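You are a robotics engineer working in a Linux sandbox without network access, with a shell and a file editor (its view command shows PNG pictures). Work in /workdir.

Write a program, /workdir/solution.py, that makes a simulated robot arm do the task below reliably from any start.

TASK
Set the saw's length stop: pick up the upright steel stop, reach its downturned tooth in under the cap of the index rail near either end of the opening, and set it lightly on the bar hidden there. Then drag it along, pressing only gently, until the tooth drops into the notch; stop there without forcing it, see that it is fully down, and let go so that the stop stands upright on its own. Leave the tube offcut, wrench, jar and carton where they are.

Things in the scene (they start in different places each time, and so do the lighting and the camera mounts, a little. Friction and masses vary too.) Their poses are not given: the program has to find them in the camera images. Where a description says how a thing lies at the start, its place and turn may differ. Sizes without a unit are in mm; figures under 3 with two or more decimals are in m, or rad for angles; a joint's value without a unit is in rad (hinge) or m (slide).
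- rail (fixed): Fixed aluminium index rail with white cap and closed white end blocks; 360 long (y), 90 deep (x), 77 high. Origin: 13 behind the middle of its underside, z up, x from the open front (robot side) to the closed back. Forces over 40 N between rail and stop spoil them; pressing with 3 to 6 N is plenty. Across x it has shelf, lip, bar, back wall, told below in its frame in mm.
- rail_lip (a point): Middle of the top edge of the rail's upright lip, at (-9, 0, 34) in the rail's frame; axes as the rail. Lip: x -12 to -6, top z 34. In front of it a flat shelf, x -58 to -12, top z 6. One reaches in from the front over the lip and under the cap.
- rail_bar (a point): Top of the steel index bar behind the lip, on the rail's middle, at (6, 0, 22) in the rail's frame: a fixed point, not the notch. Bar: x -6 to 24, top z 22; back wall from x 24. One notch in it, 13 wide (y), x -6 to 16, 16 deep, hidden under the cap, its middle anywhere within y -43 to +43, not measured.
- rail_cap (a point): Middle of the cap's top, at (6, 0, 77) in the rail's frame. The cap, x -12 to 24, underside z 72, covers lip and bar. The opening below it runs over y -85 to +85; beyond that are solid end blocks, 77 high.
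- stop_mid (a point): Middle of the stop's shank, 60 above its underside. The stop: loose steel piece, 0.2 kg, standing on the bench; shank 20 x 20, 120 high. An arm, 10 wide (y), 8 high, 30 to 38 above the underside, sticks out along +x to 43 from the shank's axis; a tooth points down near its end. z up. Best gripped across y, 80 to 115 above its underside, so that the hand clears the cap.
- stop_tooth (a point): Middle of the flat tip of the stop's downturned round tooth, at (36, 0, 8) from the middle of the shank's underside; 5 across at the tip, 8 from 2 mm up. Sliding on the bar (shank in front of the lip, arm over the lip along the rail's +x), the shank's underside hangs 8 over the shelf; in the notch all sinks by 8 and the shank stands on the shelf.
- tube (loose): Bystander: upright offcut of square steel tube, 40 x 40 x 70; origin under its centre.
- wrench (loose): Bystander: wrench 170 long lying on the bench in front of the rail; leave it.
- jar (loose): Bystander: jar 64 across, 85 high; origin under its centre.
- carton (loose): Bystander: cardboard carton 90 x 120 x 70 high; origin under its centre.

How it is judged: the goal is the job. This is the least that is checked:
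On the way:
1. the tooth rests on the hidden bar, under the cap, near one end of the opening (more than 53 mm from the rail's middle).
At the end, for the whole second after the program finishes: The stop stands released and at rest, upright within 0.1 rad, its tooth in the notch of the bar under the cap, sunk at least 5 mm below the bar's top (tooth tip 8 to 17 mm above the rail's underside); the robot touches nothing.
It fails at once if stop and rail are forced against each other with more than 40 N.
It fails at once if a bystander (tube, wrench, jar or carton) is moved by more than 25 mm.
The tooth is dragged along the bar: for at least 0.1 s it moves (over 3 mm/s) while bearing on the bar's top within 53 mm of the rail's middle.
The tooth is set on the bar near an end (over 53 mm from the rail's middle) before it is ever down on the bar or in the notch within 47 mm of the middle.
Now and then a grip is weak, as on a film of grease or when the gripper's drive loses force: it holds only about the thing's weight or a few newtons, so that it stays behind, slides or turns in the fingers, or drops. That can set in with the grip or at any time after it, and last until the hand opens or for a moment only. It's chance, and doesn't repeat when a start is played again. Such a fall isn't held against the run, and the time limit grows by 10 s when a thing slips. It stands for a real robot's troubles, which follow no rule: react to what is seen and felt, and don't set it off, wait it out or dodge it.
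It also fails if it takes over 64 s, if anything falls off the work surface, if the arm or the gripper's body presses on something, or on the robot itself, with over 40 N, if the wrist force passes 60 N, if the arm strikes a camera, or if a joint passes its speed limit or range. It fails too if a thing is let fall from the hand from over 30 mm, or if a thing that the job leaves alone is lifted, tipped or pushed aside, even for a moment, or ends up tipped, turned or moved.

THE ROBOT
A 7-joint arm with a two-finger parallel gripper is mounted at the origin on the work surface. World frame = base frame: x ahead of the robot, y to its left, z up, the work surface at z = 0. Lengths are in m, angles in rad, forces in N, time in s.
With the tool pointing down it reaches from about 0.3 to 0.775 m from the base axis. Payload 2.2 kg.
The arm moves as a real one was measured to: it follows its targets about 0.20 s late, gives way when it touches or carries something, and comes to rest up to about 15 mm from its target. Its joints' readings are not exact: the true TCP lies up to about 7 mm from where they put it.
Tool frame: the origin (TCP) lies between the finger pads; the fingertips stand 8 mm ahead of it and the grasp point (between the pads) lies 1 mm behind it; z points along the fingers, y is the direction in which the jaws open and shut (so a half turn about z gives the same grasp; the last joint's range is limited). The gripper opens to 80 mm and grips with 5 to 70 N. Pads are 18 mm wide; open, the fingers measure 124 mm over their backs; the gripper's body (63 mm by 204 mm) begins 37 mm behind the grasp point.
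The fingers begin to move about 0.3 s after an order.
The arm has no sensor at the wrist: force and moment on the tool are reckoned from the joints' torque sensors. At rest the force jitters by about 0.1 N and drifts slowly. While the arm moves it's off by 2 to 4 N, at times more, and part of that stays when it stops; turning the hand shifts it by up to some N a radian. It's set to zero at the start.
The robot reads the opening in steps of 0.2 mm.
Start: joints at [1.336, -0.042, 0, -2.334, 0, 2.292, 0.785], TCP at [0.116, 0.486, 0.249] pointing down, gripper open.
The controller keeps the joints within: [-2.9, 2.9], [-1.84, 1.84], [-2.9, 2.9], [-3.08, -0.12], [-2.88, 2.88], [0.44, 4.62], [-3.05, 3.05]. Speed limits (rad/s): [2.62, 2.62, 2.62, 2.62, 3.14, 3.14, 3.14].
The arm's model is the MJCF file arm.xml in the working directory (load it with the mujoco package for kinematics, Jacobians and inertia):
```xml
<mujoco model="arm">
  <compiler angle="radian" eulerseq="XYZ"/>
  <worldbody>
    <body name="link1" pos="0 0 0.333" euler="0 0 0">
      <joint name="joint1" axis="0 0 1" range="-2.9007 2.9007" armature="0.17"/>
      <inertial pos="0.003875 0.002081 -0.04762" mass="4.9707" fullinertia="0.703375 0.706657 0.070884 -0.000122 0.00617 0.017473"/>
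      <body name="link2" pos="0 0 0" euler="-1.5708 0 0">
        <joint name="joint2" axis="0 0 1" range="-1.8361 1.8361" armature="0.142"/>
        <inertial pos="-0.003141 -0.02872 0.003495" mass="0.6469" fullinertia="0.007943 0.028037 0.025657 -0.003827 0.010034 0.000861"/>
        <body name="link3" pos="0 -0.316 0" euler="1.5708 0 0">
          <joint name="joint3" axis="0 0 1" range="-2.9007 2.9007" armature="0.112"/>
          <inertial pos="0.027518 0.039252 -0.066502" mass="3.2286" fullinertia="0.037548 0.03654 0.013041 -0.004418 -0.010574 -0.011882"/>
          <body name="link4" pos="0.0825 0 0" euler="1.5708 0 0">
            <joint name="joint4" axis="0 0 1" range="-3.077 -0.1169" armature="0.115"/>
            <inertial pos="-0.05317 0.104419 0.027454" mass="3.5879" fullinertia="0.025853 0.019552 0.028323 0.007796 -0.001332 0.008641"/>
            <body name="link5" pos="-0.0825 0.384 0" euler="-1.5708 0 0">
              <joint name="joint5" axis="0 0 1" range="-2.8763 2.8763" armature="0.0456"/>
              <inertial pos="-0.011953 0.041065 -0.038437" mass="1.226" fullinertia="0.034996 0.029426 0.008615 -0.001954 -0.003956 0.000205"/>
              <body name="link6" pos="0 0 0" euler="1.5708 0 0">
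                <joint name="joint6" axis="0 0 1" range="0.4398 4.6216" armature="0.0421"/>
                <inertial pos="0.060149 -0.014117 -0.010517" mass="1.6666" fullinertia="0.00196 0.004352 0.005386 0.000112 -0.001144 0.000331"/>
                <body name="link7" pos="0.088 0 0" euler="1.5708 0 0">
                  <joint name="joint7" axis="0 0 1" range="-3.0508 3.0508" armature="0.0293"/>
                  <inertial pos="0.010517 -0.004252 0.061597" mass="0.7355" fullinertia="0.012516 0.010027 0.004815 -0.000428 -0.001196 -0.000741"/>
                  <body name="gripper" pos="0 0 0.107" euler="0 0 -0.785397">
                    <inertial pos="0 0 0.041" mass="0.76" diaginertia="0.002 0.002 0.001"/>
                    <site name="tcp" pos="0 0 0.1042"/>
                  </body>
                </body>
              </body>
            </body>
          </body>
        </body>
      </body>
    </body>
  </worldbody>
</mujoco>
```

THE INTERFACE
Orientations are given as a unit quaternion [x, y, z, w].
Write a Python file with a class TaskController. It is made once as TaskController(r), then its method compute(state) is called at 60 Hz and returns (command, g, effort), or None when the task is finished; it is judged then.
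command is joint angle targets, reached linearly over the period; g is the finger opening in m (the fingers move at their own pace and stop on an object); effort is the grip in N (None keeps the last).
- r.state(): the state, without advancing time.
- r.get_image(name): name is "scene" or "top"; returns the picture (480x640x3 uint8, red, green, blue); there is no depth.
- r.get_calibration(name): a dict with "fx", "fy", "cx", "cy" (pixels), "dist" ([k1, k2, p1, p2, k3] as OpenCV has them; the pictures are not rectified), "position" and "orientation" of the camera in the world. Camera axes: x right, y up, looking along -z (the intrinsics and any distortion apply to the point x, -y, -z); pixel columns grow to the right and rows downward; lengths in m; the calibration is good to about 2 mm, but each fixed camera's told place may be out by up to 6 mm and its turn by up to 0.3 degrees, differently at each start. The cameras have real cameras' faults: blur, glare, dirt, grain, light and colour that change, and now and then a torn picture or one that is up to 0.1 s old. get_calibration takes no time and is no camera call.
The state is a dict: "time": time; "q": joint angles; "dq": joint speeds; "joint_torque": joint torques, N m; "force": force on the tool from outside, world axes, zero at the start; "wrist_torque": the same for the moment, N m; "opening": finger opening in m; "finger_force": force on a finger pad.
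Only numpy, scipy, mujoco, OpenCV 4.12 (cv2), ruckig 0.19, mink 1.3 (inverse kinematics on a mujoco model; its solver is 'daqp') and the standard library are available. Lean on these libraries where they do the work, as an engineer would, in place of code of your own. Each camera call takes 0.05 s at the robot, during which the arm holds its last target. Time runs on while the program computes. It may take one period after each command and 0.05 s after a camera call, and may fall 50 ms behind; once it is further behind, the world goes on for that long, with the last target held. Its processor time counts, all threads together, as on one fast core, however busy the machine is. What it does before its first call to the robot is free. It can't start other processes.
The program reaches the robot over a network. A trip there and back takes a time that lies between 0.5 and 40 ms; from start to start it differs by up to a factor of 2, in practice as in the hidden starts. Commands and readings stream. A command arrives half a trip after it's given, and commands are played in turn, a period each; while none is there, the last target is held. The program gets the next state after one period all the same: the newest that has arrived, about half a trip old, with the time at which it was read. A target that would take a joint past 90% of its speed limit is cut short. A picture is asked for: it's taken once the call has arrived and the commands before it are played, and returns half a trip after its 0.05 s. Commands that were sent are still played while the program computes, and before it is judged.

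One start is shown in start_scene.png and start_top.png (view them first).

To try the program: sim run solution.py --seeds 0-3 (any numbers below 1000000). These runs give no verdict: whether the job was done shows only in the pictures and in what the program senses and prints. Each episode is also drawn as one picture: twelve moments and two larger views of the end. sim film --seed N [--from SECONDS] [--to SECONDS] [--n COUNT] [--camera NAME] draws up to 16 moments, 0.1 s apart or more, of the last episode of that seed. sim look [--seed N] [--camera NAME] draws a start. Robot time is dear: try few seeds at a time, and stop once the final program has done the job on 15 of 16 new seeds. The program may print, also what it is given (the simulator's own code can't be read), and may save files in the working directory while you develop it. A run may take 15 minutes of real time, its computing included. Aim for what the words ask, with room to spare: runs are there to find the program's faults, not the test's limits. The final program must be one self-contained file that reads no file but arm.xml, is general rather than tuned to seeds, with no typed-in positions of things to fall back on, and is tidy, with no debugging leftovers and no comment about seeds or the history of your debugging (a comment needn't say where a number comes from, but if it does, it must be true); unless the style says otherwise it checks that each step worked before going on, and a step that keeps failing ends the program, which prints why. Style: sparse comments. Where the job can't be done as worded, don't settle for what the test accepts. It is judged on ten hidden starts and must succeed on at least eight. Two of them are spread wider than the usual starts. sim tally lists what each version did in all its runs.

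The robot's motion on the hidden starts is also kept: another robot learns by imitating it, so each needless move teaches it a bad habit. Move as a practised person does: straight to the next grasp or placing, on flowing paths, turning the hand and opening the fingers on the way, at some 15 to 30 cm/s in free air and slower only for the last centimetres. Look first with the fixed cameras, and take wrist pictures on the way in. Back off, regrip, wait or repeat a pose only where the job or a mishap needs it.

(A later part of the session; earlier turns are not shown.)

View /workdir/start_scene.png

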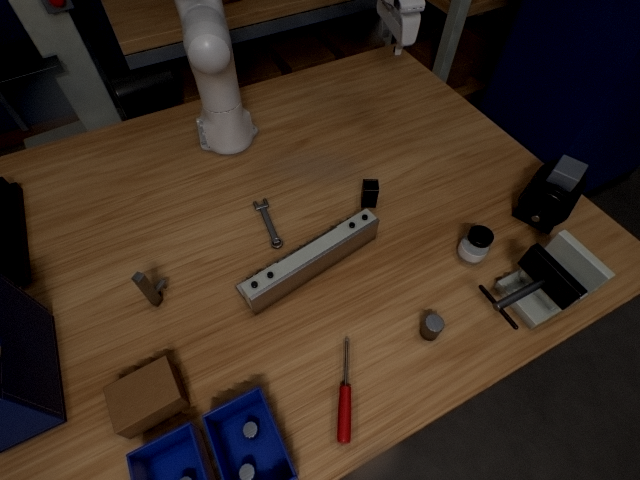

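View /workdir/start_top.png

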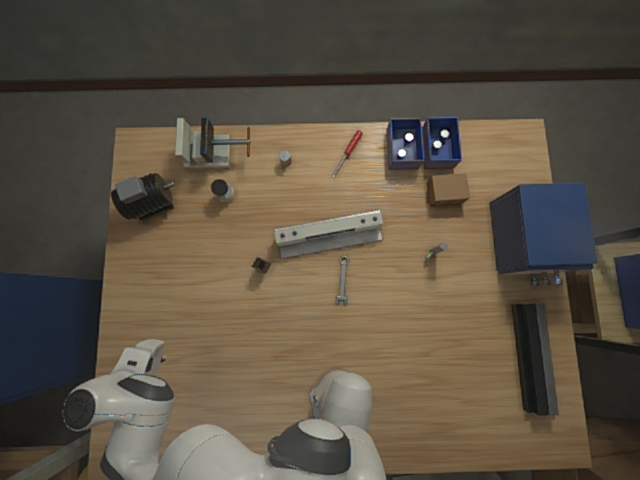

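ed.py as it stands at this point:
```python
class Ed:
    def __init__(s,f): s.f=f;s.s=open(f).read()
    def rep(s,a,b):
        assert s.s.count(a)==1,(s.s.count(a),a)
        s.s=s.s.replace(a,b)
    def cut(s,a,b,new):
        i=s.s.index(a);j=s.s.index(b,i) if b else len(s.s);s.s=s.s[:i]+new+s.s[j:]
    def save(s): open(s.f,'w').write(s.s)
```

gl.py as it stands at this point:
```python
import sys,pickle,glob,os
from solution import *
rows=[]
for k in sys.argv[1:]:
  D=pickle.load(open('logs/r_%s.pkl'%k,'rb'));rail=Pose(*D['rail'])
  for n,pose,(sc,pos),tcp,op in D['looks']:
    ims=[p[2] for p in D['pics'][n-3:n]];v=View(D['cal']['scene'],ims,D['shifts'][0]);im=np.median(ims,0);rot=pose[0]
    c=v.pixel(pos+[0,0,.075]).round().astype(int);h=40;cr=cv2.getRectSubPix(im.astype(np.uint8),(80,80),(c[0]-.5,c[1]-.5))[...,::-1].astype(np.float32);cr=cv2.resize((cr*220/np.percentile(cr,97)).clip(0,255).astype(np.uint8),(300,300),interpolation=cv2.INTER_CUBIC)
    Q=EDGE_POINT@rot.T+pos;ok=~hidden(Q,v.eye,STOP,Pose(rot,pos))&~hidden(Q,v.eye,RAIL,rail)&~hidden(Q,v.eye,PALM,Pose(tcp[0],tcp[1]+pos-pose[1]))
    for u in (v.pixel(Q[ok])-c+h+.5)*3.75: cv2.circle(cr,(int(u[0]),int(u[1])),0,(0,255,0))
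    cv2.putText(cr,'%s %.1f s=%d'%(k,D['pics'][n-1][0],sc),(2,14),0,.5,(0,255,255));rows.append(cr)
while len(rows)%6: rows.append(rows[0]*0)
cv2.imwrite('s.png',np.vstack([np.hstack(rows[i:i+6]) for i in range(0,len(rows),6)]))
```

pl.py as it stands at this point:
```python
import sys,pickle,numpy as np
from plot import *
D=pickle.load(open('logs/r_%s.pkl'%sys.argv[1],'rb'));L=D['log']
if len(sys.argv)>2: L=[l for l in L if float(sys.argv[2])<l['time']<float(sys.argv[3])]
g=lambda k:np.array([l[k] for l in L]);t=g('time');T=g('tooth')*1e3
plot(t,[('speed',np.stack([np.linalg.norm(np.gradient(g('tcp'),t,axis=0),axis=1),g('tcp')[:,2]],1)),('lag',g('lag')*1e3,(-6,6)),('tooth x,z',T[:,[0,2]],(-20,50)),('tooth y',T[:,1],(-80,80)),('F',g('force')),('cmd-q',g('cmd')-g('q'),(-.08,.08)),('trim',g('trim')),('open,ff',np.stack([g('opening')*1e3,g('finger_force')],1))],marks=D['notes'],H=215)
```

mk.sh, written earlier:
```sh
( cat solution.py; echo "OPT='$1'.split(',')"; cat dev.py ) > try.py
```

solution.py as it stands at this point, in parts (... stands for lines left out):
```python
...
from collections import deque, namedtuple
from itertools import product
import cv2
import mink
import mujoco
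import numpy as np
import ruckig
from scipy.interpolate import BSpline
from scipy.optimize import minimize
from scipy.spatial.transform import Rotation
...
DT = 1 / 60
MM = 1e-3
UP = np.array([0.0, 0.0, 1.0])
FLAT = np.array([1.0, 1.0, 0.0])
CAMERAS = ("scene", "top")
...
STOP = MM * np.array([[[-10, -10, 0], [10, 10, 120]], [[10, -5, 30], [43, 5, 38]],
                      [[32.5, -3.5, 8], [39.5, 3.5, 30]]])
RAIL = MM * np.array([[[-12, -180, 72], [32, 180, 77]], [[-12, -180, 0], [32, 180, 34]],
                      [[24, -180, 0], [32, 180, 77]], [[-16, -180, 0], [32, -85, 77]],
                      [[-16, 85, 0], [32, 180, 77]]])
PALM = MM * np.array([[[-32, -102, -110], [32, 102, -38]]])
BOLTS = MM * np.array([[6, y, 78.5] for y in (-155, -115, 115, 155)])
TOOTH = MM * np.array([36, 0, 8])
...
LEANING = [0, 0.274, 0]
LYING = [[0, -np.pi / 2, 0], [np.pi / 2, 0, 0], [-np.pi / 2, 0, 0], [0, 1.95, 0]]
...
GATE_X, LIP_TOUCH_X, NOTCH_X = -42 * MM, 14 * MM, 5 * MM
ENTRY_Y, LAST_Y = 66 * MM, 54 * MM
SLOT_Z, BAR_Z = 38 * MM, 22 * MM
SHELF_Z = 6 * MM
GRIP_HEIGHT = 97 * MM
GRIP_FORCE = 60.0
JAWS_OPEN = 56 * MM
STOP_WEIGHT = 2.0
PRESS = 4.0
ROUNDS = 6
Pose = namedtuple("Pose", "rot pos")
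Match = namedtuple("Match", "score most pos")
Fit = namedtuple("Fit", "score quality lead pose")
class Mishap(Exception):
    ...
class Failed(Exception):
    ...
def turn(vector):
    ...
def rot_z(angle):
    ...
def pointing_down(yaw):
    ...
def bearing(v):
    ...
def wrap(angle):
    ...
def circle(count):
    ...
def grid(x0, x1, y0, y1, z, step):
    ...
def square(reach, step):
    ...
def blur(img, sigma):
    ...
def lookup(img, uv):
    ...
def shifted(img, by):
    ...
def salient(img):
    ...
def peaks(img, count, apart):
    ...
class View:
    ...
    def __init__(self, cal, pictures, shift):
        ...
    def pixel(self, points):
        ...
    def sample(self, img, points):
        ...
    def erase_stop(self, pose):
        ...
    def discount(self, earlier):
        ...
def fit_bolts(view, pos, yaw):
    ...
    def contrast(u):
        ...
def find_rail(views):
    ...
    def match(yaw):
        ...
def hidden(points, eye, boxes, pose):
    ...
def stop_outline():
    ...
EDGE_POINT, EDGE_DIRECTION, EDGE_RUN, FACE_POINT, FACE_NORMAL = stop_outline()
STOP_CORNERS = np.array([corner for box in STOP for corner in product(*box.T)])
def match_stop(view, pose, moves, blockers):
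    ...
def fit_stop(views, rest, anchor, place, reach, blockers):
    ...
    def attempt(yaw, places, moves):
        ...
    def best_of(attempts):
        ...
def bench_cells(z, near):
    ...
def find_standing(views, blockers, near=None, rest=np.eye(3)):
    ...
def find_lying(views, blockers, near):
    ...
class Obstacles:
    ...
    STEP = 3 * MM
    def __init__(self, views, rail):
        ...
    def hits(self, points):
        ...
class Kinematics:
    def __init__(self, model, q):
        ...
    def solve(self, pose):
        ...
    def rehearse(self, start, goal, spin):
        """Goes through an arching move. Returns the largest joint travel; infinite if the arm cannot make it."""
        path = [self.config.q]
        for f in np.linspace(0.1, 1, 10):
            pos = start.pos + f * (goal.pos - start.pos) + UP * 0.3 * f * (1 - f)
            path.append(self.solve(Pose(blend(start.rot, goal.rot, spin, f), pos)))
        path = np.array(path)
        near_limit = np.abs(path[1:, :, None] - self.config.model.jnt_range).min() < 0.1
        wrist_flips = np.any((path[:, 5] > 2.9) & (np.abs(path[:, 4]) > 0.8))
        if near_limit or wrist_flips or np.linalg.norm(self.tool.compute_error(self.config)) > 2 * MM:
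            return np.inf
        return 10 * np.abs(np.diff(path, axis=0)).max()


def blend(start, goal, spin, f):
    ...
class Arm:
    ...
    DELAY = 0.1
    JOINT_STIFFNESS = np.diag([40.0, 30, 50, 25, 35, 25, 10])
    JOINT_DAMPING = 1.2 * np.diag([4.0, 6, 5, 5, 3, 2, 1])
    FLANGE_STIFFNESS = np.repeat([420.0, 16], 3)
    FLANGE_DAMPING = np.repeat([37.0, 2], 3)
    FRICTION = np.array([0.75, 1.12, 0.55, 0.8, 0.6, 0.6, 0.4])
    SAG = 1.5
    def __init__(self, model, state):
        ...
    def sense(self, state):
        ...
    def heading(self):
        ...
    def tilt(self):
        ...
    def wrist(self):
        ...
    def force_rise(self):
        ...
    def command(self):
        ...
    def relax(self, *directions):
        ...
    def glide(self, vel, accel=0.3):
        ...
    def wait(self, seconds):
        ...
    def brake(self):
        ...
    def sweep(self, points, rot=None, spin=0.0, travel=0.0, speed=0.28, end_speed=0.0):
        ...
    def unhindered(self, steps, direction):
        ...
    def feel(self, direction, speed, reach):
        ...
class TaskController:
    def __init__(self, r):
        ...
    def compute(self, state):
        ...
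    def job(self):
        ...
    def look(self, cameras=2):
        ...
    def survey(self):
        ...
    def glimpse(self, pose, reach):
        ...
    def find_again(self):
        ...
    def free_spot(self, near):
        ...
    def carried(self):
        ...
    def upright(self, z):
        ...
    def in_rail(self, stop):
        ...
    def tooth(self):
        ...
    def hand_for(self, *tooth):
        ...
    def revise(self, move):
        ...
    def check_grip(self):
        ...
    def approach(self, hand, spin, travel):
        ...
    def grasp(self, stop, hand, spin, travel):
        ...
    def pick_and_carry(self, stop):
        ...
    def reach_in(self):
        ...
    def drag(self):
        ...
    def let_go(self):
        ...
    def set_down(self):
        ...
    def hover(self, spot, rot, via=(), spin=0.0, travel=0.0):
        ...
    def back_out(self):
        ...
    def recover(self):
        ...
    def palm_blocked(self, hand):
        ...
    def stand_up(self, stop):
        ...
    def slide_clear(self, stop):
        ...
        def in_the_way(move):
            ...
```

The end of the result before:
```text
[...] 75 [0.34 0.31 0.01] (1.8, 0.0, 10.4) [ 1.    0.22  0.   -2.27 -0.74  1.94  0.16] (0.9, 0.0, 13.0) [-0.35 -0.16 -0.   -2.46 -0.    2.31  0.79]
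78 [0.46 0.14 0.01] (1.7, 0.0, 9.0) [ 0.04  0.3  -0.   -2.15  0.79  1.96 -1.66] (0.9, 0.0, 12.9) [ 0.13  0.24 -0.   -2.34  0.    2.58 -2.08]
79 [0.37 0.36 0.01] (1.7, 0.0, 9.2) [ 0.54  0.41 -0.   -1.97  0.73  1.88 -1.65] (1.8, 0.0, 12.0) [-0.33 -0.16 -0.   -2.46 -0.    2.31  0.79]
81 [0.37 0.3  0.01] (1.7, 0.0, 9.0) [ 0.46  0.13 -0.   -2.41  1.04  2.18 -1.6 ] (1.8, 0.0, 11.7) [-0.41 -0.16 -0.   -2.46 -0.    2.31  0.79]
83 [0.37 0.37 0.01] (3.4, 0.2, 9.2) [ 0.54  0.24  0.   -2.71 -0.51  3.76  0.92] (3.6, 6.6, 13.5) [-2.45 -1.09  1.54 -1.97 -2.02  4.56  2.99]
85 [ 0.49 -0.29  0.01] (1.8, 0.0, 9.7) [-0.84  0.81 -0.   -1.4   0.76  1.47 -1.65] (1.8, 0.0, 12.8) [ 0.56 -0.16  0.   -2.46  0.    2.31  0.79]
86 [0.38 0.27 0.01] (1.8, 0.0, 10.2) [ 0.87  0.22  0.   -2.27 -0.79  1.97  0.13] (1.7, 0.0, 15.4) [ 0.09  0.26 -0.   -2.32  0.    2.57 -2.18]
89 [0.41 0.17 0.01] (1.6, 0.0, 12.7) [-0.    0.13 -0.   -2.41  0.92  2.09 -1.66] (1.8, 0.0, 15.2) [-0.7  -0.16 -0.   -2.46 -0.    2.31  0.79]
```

```bash
cd /workdir; python3 - <<'E'
from ed import Ed
e=Ed('solution.py')
e.rep("        wrist_flips = np.any((path[:, 5] > 2.9) & (np.abs(path[:, 4]) > 0.8))\n","        wrist_straight = path[1:, 5].max() > 2.98\n");e.rep("wrist_flips or","wrist_straight or");e.save()
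E
python3 k2.py | awk '{print}' | grep -c slide;python3 k2.py | grep -oE '\([0-9.]+, [0-9.]+,' | sort | uniq -c | tail -4
sh mk.sh carry:0.7:0.4:40:60; sim run try.py --seeds 14,15,17 | grep -v -e 'done'
sh mk.sh grease,drag:0.6:99:0:5; sim run try.py --seeds 18,19 | grep -v -e 'done'
sh mk.sh grease,carry:0.5:99:0:5; sim run try.py --seeds 20,21 | grep -v -e 'done'
```

```text
11
      2 (1.5, 0.0,
      6 (1.6, 0.0,
     23 (1.7, 0.0,
     25 (1.8, 0.0,
seed 14: ran (39.69 s, 1.25 s of it while the program computed)
  peaks (forces smoothed over 0.04 s; joint_speed as a share of its limit): {'wrist_N': 8.34, 'joint_speed': 0.56}
  printed:
    0.00 rail [654.3  34.2   0. ] 0.13 stop [ 559.  -220.6    0. ] -2.9
    6.7 s: the stop slipped out of the fingers.
    7.62 glimpse -2 -0.01 [ -4.5 -11.5   0. ]
    11.74 found [ 568.1 -148.    10. ] [1. 0. 0.] [-108.2 -161.5   46. ]
    15.56 feel [-0. -0. -1.] True 
    17.49 glimpse 217 0.75 [ 4.1 -3.6  0. ]
    17.49 found [ 527.9 -156.9   10. ] [1. 0. 0.] [-149.1 -165.1   46. ]
    24.03 feel [-0. -0. -1.] True [-140.9 -113.    12.2]
    25.62 glimpse 95 0.53 [9.1 3.8 0. ]
    25.62 found [538.5 -55.2   0. ] [0. 0. 1.] [-131.8 -109.1    8. ]
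    29.14 glimpse 52 0.48 [-1.8  9.3  0. ]
    31.37 feel [1. 0. 0.] True [ 14.2 -65.9  37.4]
    32.77 feel [-0. -0. -1.] True [  6.3 -65.8  21.9]
    36.73 feel [-0. -0. -1.] True [ 4.  12.3 14.4]
    38.22 glimpse 34 0.37 [ 3.  -0.4  0. ]
    38.22 found [624.   42.1   6. ] [0. 0. 1.] [ 7.  11.9 14. ]
    The stop stands in the notch.
    log 0.9902
seed 15: ran (45.93 s, 1.88 s of it while the program computed)
  peaks (forces smoothed over 0.04 s; joint_speed as a share of its limit): {'wrist_N': 8.53, 'joint_speed': 0.56}
  printed:
    0.00 rail [544.9  60.4   0. ] -0.16 stop [430.5 258.4   0. ] 2.44
    5.4 s: the stop slipped out of the fingers.
    6.28 glimpse 37 0.25 [ 4.8 17.   0. ]
    6.28 found [461.  160.2   0. ] [0. 0. 1.] [-63.3  91.3   8. ]
    9.2 s: the fingers did not shut squarely on the shank.
    9.88 glimpse 26 0.21 [10.2  5.7  0. ]
    14.32 found [449.3 192.7  10. ] [0. 1. 0.] [-82.8 132.4  10. ]
    17.88 feel [-0. -0. -1.] True 
    20.34 glimpse 197 0.71 [10.9 -1.8  0. ]
    20.34 found [373.8 203.1  10. ] [0. 1. 0.] [-159.   130.6   10. ]
    29.81 feel [-0. -0. -1.] True [-101.2   62.9    9.3]
    31.38 glimpse 79 0.45 [-1.4 -3.8  0. ]
    31.38 found [422.2 116.6   0. ] [0. 0. 1.] [-102.6   59.1    8. ]
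    35.95 glimpse 66 0.55 [-3.2  1.   0. ]
    38.06 feel [ 1. -0.  0.] True [10.9 65.2 37.2]
    39.56 feel [-0. -0. -1.] True [ 6.6 65.6 19.4]
    42.91 feel [-0. -0. -1.] True [ 4.7  3.  13.8]
    44.39 glimpse 39 0.47 [ 3.2 -1.   0. ]
    44.39 found [517.4  66.9   6. ] [0. 0. 1.] [ 7.9  2.  14. ]
    The stop stands in the notch.
    log 0.9733
seed 17: ran (38.68 s, 1.39 s of it while the program computed)
  peaks (forces smoothed over 0.04 s; joint_speed as a share of its limit): {'wrist_N': 8.23, 'joint_speed': 0.57}
  printed:
    0.00 rail [ 661.5 -118.9    0. ] -0.05 stop [ 440.4 -302.7    0. ] 1.31
    6.7 s: the stop slipped out of the fingers.
    7.42 glimpse 10 0.1 [-10.   -0.5   0. ]
    11.95 found [ 512.6 -183.1   10. ] [ 0. -1.  0.] [-109.7  -80.1   10. ]
    15.63 feel [-0. -0. -1.] True 
    17.47 glimpse 247 0.77 [2.  0.6 0. ]
    17.47 found [ 477.4 -180.8   10. ] [ 0. -1.  0.] [-145.   -79.5   10. ]
    24.06 feel [-0. -0. -1.] True [-105.1    0.4    9.9]
    25.62 glimpse 124 0.72 [ 6.1 -2.7  0. ]
    25.62 found [531.1 -98.9   0. ] [0. 0. 1.] [-98.9  -2.3   8. ]
    30.35 glimpse 64 0.71 [-11.7   3.9   0. ]
    31.96 feel [ 1. -0.  0.] True [ -1.6 -65.4  37.2]
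    33.11 feel [-0. -0. -1.] True [  6.  -65.5  22.5]
    35.61 feel [-0. -0. -1.] True [  4.1 -20.7  14.3]
    37.11 glimpse 55 0.6 [-0.5 -0.   0. ]
    37.11 found [ 628.1 -138.1    6. ] [0. 0. 1.] [  3.6 -20.7  14. ]
    The stop stands in the notch.
    log 0.9843
seed 14 drawn, picture: /workdir/pics/film_74_14.png
seed 15 drawn, picture: /workdir/pics/film_74_15.png
seed 17 drawn, picture: /workdir/pics/film_74_17.png
3 run
seed 18: ran (53.28 s, 0.26 s of it while the program computed)
  peaks (forces smoothed over 0.04 s; joint_speed as a share of its limit): {'wrist_N': 7.24, 'joint_speed': 0.33}
  printed:
    0.00 rail [678.9  69.5   0. ] -0.15 stop [ 301.8 -340.4    0. ] -1.01
    7.76 glimpse 71 0.59 [ 4.1 -0.4  0. ]
    9.70 feel [ 1. -0.  0.] True [ 12.3 -66.4  37.4]
    10.80 feel [-0. -0. -1.] True [  6.3 -66.7  22.8]
    11.75 feel [-0. -0. -1.] True [  3.6 -52.7  17.4]
    12.63 feel [0. 1. 0.] False [  3.7 -43.7  17.7]
    12.6 s: the stop sank in the fingers, not into the notch.
    16.15 feel [-0. -0. -1.] True [-79.8 -49.7  11.9]
    16.68 glimpse 68 0.47 [15.8  2.4  0. ]
    16.68 found [573.   37.4   0. ] [0. 0. 1.] [-64.  -47.3   8. ]
    19.7 s: the fingers did not shut squarely on the shank.
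    20.39 glimpse 61 0.5 [13.6  0.5  0. ]
    20.39 found [586.5  35.9   0. ] [0. 0. 1.] [-50.4 -46.8   8. ]
    22.93 glimpse 53 0.47 [-5.7  1.2  0. ]
    24.3 s: the tooth did not pass between lip and cap.
    27.68 feel [-0. -0. -1.] True [-86.3 -33.1   4. ]
    28.23 glimpse 67 0.6 [ 6.8 -1.5  0. ]
    28.23 found [559.5  52.3   0. ] [0. 0. 1.] [-79.5 -34.6   8. ]
    30.67 glimpse 46 0.41 [-3.3  2.   0. ]
    32.0 s: the tooth did not pass between lip and cap.
    35.41 feel [-0. -0. -1.] True [-86.3 -33.6   4.1]
    35.96 glimpse 66 0.58 [ 7.4 -1.9  0. ]
    35.96 found [560.   51.3   0. ] [0. 0. 1.] [-78.9 -35.5   8. ]
    38.40 glimpse 47 0.42 [-6.4  2.1  0. ]
    39.7 s: the tooth did not pass between lip and cap.
    43.11 feel [-0. -0. -1.] True [-86.3 -33.6   4.1]
    43.66 glimpse 69 0.61 [10.9 -1.9  0. ]
    43.66 found [563.5  50.7   0. ] [0. 0. 1.] [-75.4 -35.5   8. ]
    46.10 glimpse 49 0.44 [-5.8  1.7  0. ]
    47.5 s: the tooth did not pass between lip and cap.
    51.21 feel [-0. -0. -1.] True [-85.5 -33.5   3.9]
    51.76 glimpse 71 0.64 [ 5.2 -4.3  0. ]
    51.76 found [558.2  49.3   0. ] [0. 0. 1.] [-80.3 -37.8   8. ]
    Giving up: the stop is still not set after 6 rounds.
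    log 0.9838
seed 19: ran (29.3 s, 0.25 s of it while the program computed)
  peaks (forces smoothed over 0.04 s; joint_speed as a share of its limit): {'wrist_N': 4.29, 'joint_speed': 0.45}
  printed:
    0.00 rail [545.9 -28.7   0. ] -0.16 stop [ 454.1 -314.7    0. ] 1.01
    7.05 glimpse 69 0.62 [-18.2   0.2   0. ]
    9.26 feel [ 1. -0.  0.] True [  8.  -66.4  37.2]
    10.41 feel [-0. -0. -1.] True [  6.  -66.2  22. ]
    11.44 feel [-0. -0. -1.] True [  5.3 -51.   18.9]
    11.4 s: the stop sank in the fingers, not into the notch.
    15.03 feel [-0. -0. -1.] True [-79.9 -57.5  11.3]
    15.56 glimpse 69 0.58 [7.5 3.7 0. ]
    15.56 found [430.5 -65.1   0. ] [0. 0. 1.] [-72.4 -53.8   8. ]
    17.4 s: the fingers did not shut squarely on the shank.
    18.08 glimpse 71 0.55 [12.2 -0.6  0. ]
    18.08 found [442.5 -67.6   0. ] [0. 0. 1.] [-60.1 -54.4   8. ]
    20.0 s: the fingers did not shut squarely on the shank.
    20.71 glimpse 69 0.58 [-1.6  0.3  0. ]
    20.71 found [441.  -67.1   0. ] [0. 0. 1.] [-61.7 -54.2   8. ]
    22.4 s: the fingers did not shut squarely on the shank.
    23.07 glimpse 71 0.59 [-0.5 -0.1  0. ]
    23.07 found [440.5 -67.1   0. ] [0. 0. 1.] [-62.2 -54.3   8. ]
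    24.7 s: the fingers did not shut squarely on the shank.
    25.44 glimpse 70 0.58 [0. 0. 0.]
    25.44 found [440.5 -67.1   0. ] [0. 0. 1.] [-62.2 -54.3   8. ]
    27.0 s: the fingers did not shut squarely on the shank.
    27.75 glimpse 70 0.58 [0. 0. 0.]
    27.75 found [440.5 -67.1   0. ] [0. 0. 1.] [-62.2 -54.3   8. ]
    Giving up: the stop is still not set after 6 rounds.
    log 1.0001
seed 18 drawn, picture: /workdir/pics/film_76_18.png
seed 19 drawn, picture: /workdir/pics/film_76_19.png
2 run
seed 20: ran (52.57 s, 0.48 s of it while the program computed)
  peaks (forces smoothed over 0.04 s; joint_speed as a share of its limit): {'wrist_N': 4.53, 'joint_speed': 0.36}
  printed:
    0.00 rail [555.4  68.    0. ] 0.01 stop [ 482.2 -327.3    0. ] 0.42
    7.47 glimpse 79 0.7 [-4.  -3.5  0. ]
    10.00 feel [1. 0. 0.] False [ 20.1 -65.9  38.2]
    10.65 feel [-0. -0. -1.] True [  7.8 -65.9  29.3]
    10.7 s: the stop came down on something above the bar.
    14.85 feel [-0. -0. -1.] True [ -80.7 -104.9    7.9]
    15.38 glimpse 77 0.77 [-6.  -0.9  0. ]
    15.38 found [434.  -39.2   0. ] [0. 0. 1.] [ -86.6 -105.8    8. ]
    17.4 s: the fingers did not shut squarely on the shank.
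    18.07 glimpse 84 0.72 [6.5 0.4 0. ]
    18.07 found [440.5 -38.7   0. ] [0. 0. 1.] [ -80.1 -105.4    8. ]
    20.53 glimpse 60 0.58 [-13.    1.1   0. ]
    22.3 s: the stop slipped out of the fingers.
    23.03 glimpse 10 0.42 [-16.1 -12.3   0. ]
    26.07 found [523.8  -8.1   0. ] [0. 0. 1.] [-19.2 -42.3   8. ]
    30.5 s: the fingers did not shut squarely on the shank.
    31.20 glimpse 0 0.0 [0. 0. 0.]
    34.27 found [525.1 -15.5   0. ] [0. 0. 1.] [-19.7 -49.1   8. ]
    38.7 s: the fingers did not shut squarely on the shank.
    39.39 glimpse 0 0.0 [0. 0. 0.]
    42.47 found [528.8 -17.5   0. ] [0. 0. 1.] [-21.6 -49.8   8. ]
    46.9 s: the fingers did not shut squarely on the shank.
    47.59 glimpse 0 0.0 [0. 0. 0.]
    50.68 found [523.9 -15.5   0. ] [0. 0. 1.] [-18.1 -50.2   8. ]
    Giving up: the stop is still not set after 6 rounds.
    log 0.9835
seed 21: ran (55.97 s, 1.54 s of it while the program computed)
  peaks (forces smoothed over 0.04 s; joint_speed as a share of its limit): {'wrist_N': 10.75, 'joint_speed': 0.55}
  printed:
    0.00 rail [668.7 -11.3   0. ] -0.14 stop [509.8 227.7   0. ] -2.57
    6.60 glimpse 67 0.59 [ 4.5 -2.9  0. ]
    8.91 feel [ 1. -0.  0.] False [20.2 66.5 42. ]
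    9.59 feel [-0. -0. -1.] True [11.5 67.3 41.4]
    9.6 s: the stop came down on something above the bar.
    12.31 feel [-0. -0. -1.] True [-80.1  62.1  34.9]
    12.86 glimpse 15 0.14 [-16.   -1.3   0. ]
    17.03 found [523.3  75.7   3. ] [-0.3  0.   1. ] [-119.6   67.2    0.9]
    23.56 feel [-0. -0. -1.] True [-92.9  69.4   8.1]
    25.18 glimpse 66 0.38 [ 1.6 -0.8  0. ]
    25.18 found [552.5  72.9   0. ] [0. 0. 1.] [-91.2  68.6   8. ]
    28.22 glimpse 70 0.65 [-4.2  4.4  0. ]
    29.2 s: the tooth did not pass between lip and cap.
    32.59 feel [-0. -0. -1.] True [-78.2  61.1   1.6]
    33.12 glimpse 70 0.66 [ 8.  -2.9  0. ]
    33.12 found [572.   61.6   0. ] [0. 0. 1.] [-70.2  58.2   8. ]
    35.55 glimpse 66 0.62 [-3.8  5.5  0. ]
    36.6 s: the tooth did not pass between lip and cap.
    39.69 feel [-0. -0. -1.] True [-79.6  60.4  -0.8]
    40.23 glimpse 70 0.66 [ 8.3 -1.3  0. ]
    40.23 found [571.1  62.6   0. ] [0. 0. 1.] [-71.3  59.1   8. ]
    42.65 glimpse 64 0.6 [-1.2  4.9  0. ]
    43.6 s: the tooth did not pass between lip and cap.
    46.78 feel [-0. -0. -1.] True [-79.9  60.4  -0.2]
    47.32 glimpse 76 0.7 [ 6.7 -1.   0. ]
    47.32 found [569.2  63.1   0. ] [0. 0. 1.] [-73.2  59.4   8. ]
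    49.73 glimpse 70 0.64 [-0.7  4.9  0. ]
    50.7 s: the tooth did not pass between lip and cap.
    53.85 feel [-0. -0. -1.] True [-79.8  59.6  -0.1]
    54.38 glimpse 70 0.67 [ 4.2 -1.4  0. ]
    54.38 found [566.7  62.3   0. ] [0. 0. 1.] [-75.6  58.2   8. ]
    Giving up: the stop is still not set after 6 rounds.
    log 0.9725
seed 20 drawn, picture: /workdir/pics/film_78_20.png
seed 21 drawn, picture: /workdir/pics/film_78_21.png
2 run
```

```bash
cd /workdir; python3 gl.py 0.9838 1.0001 0.9725; python3 pl.py 0.9838 9 33
```

View /workdir/s.png

View /workdir/m.png

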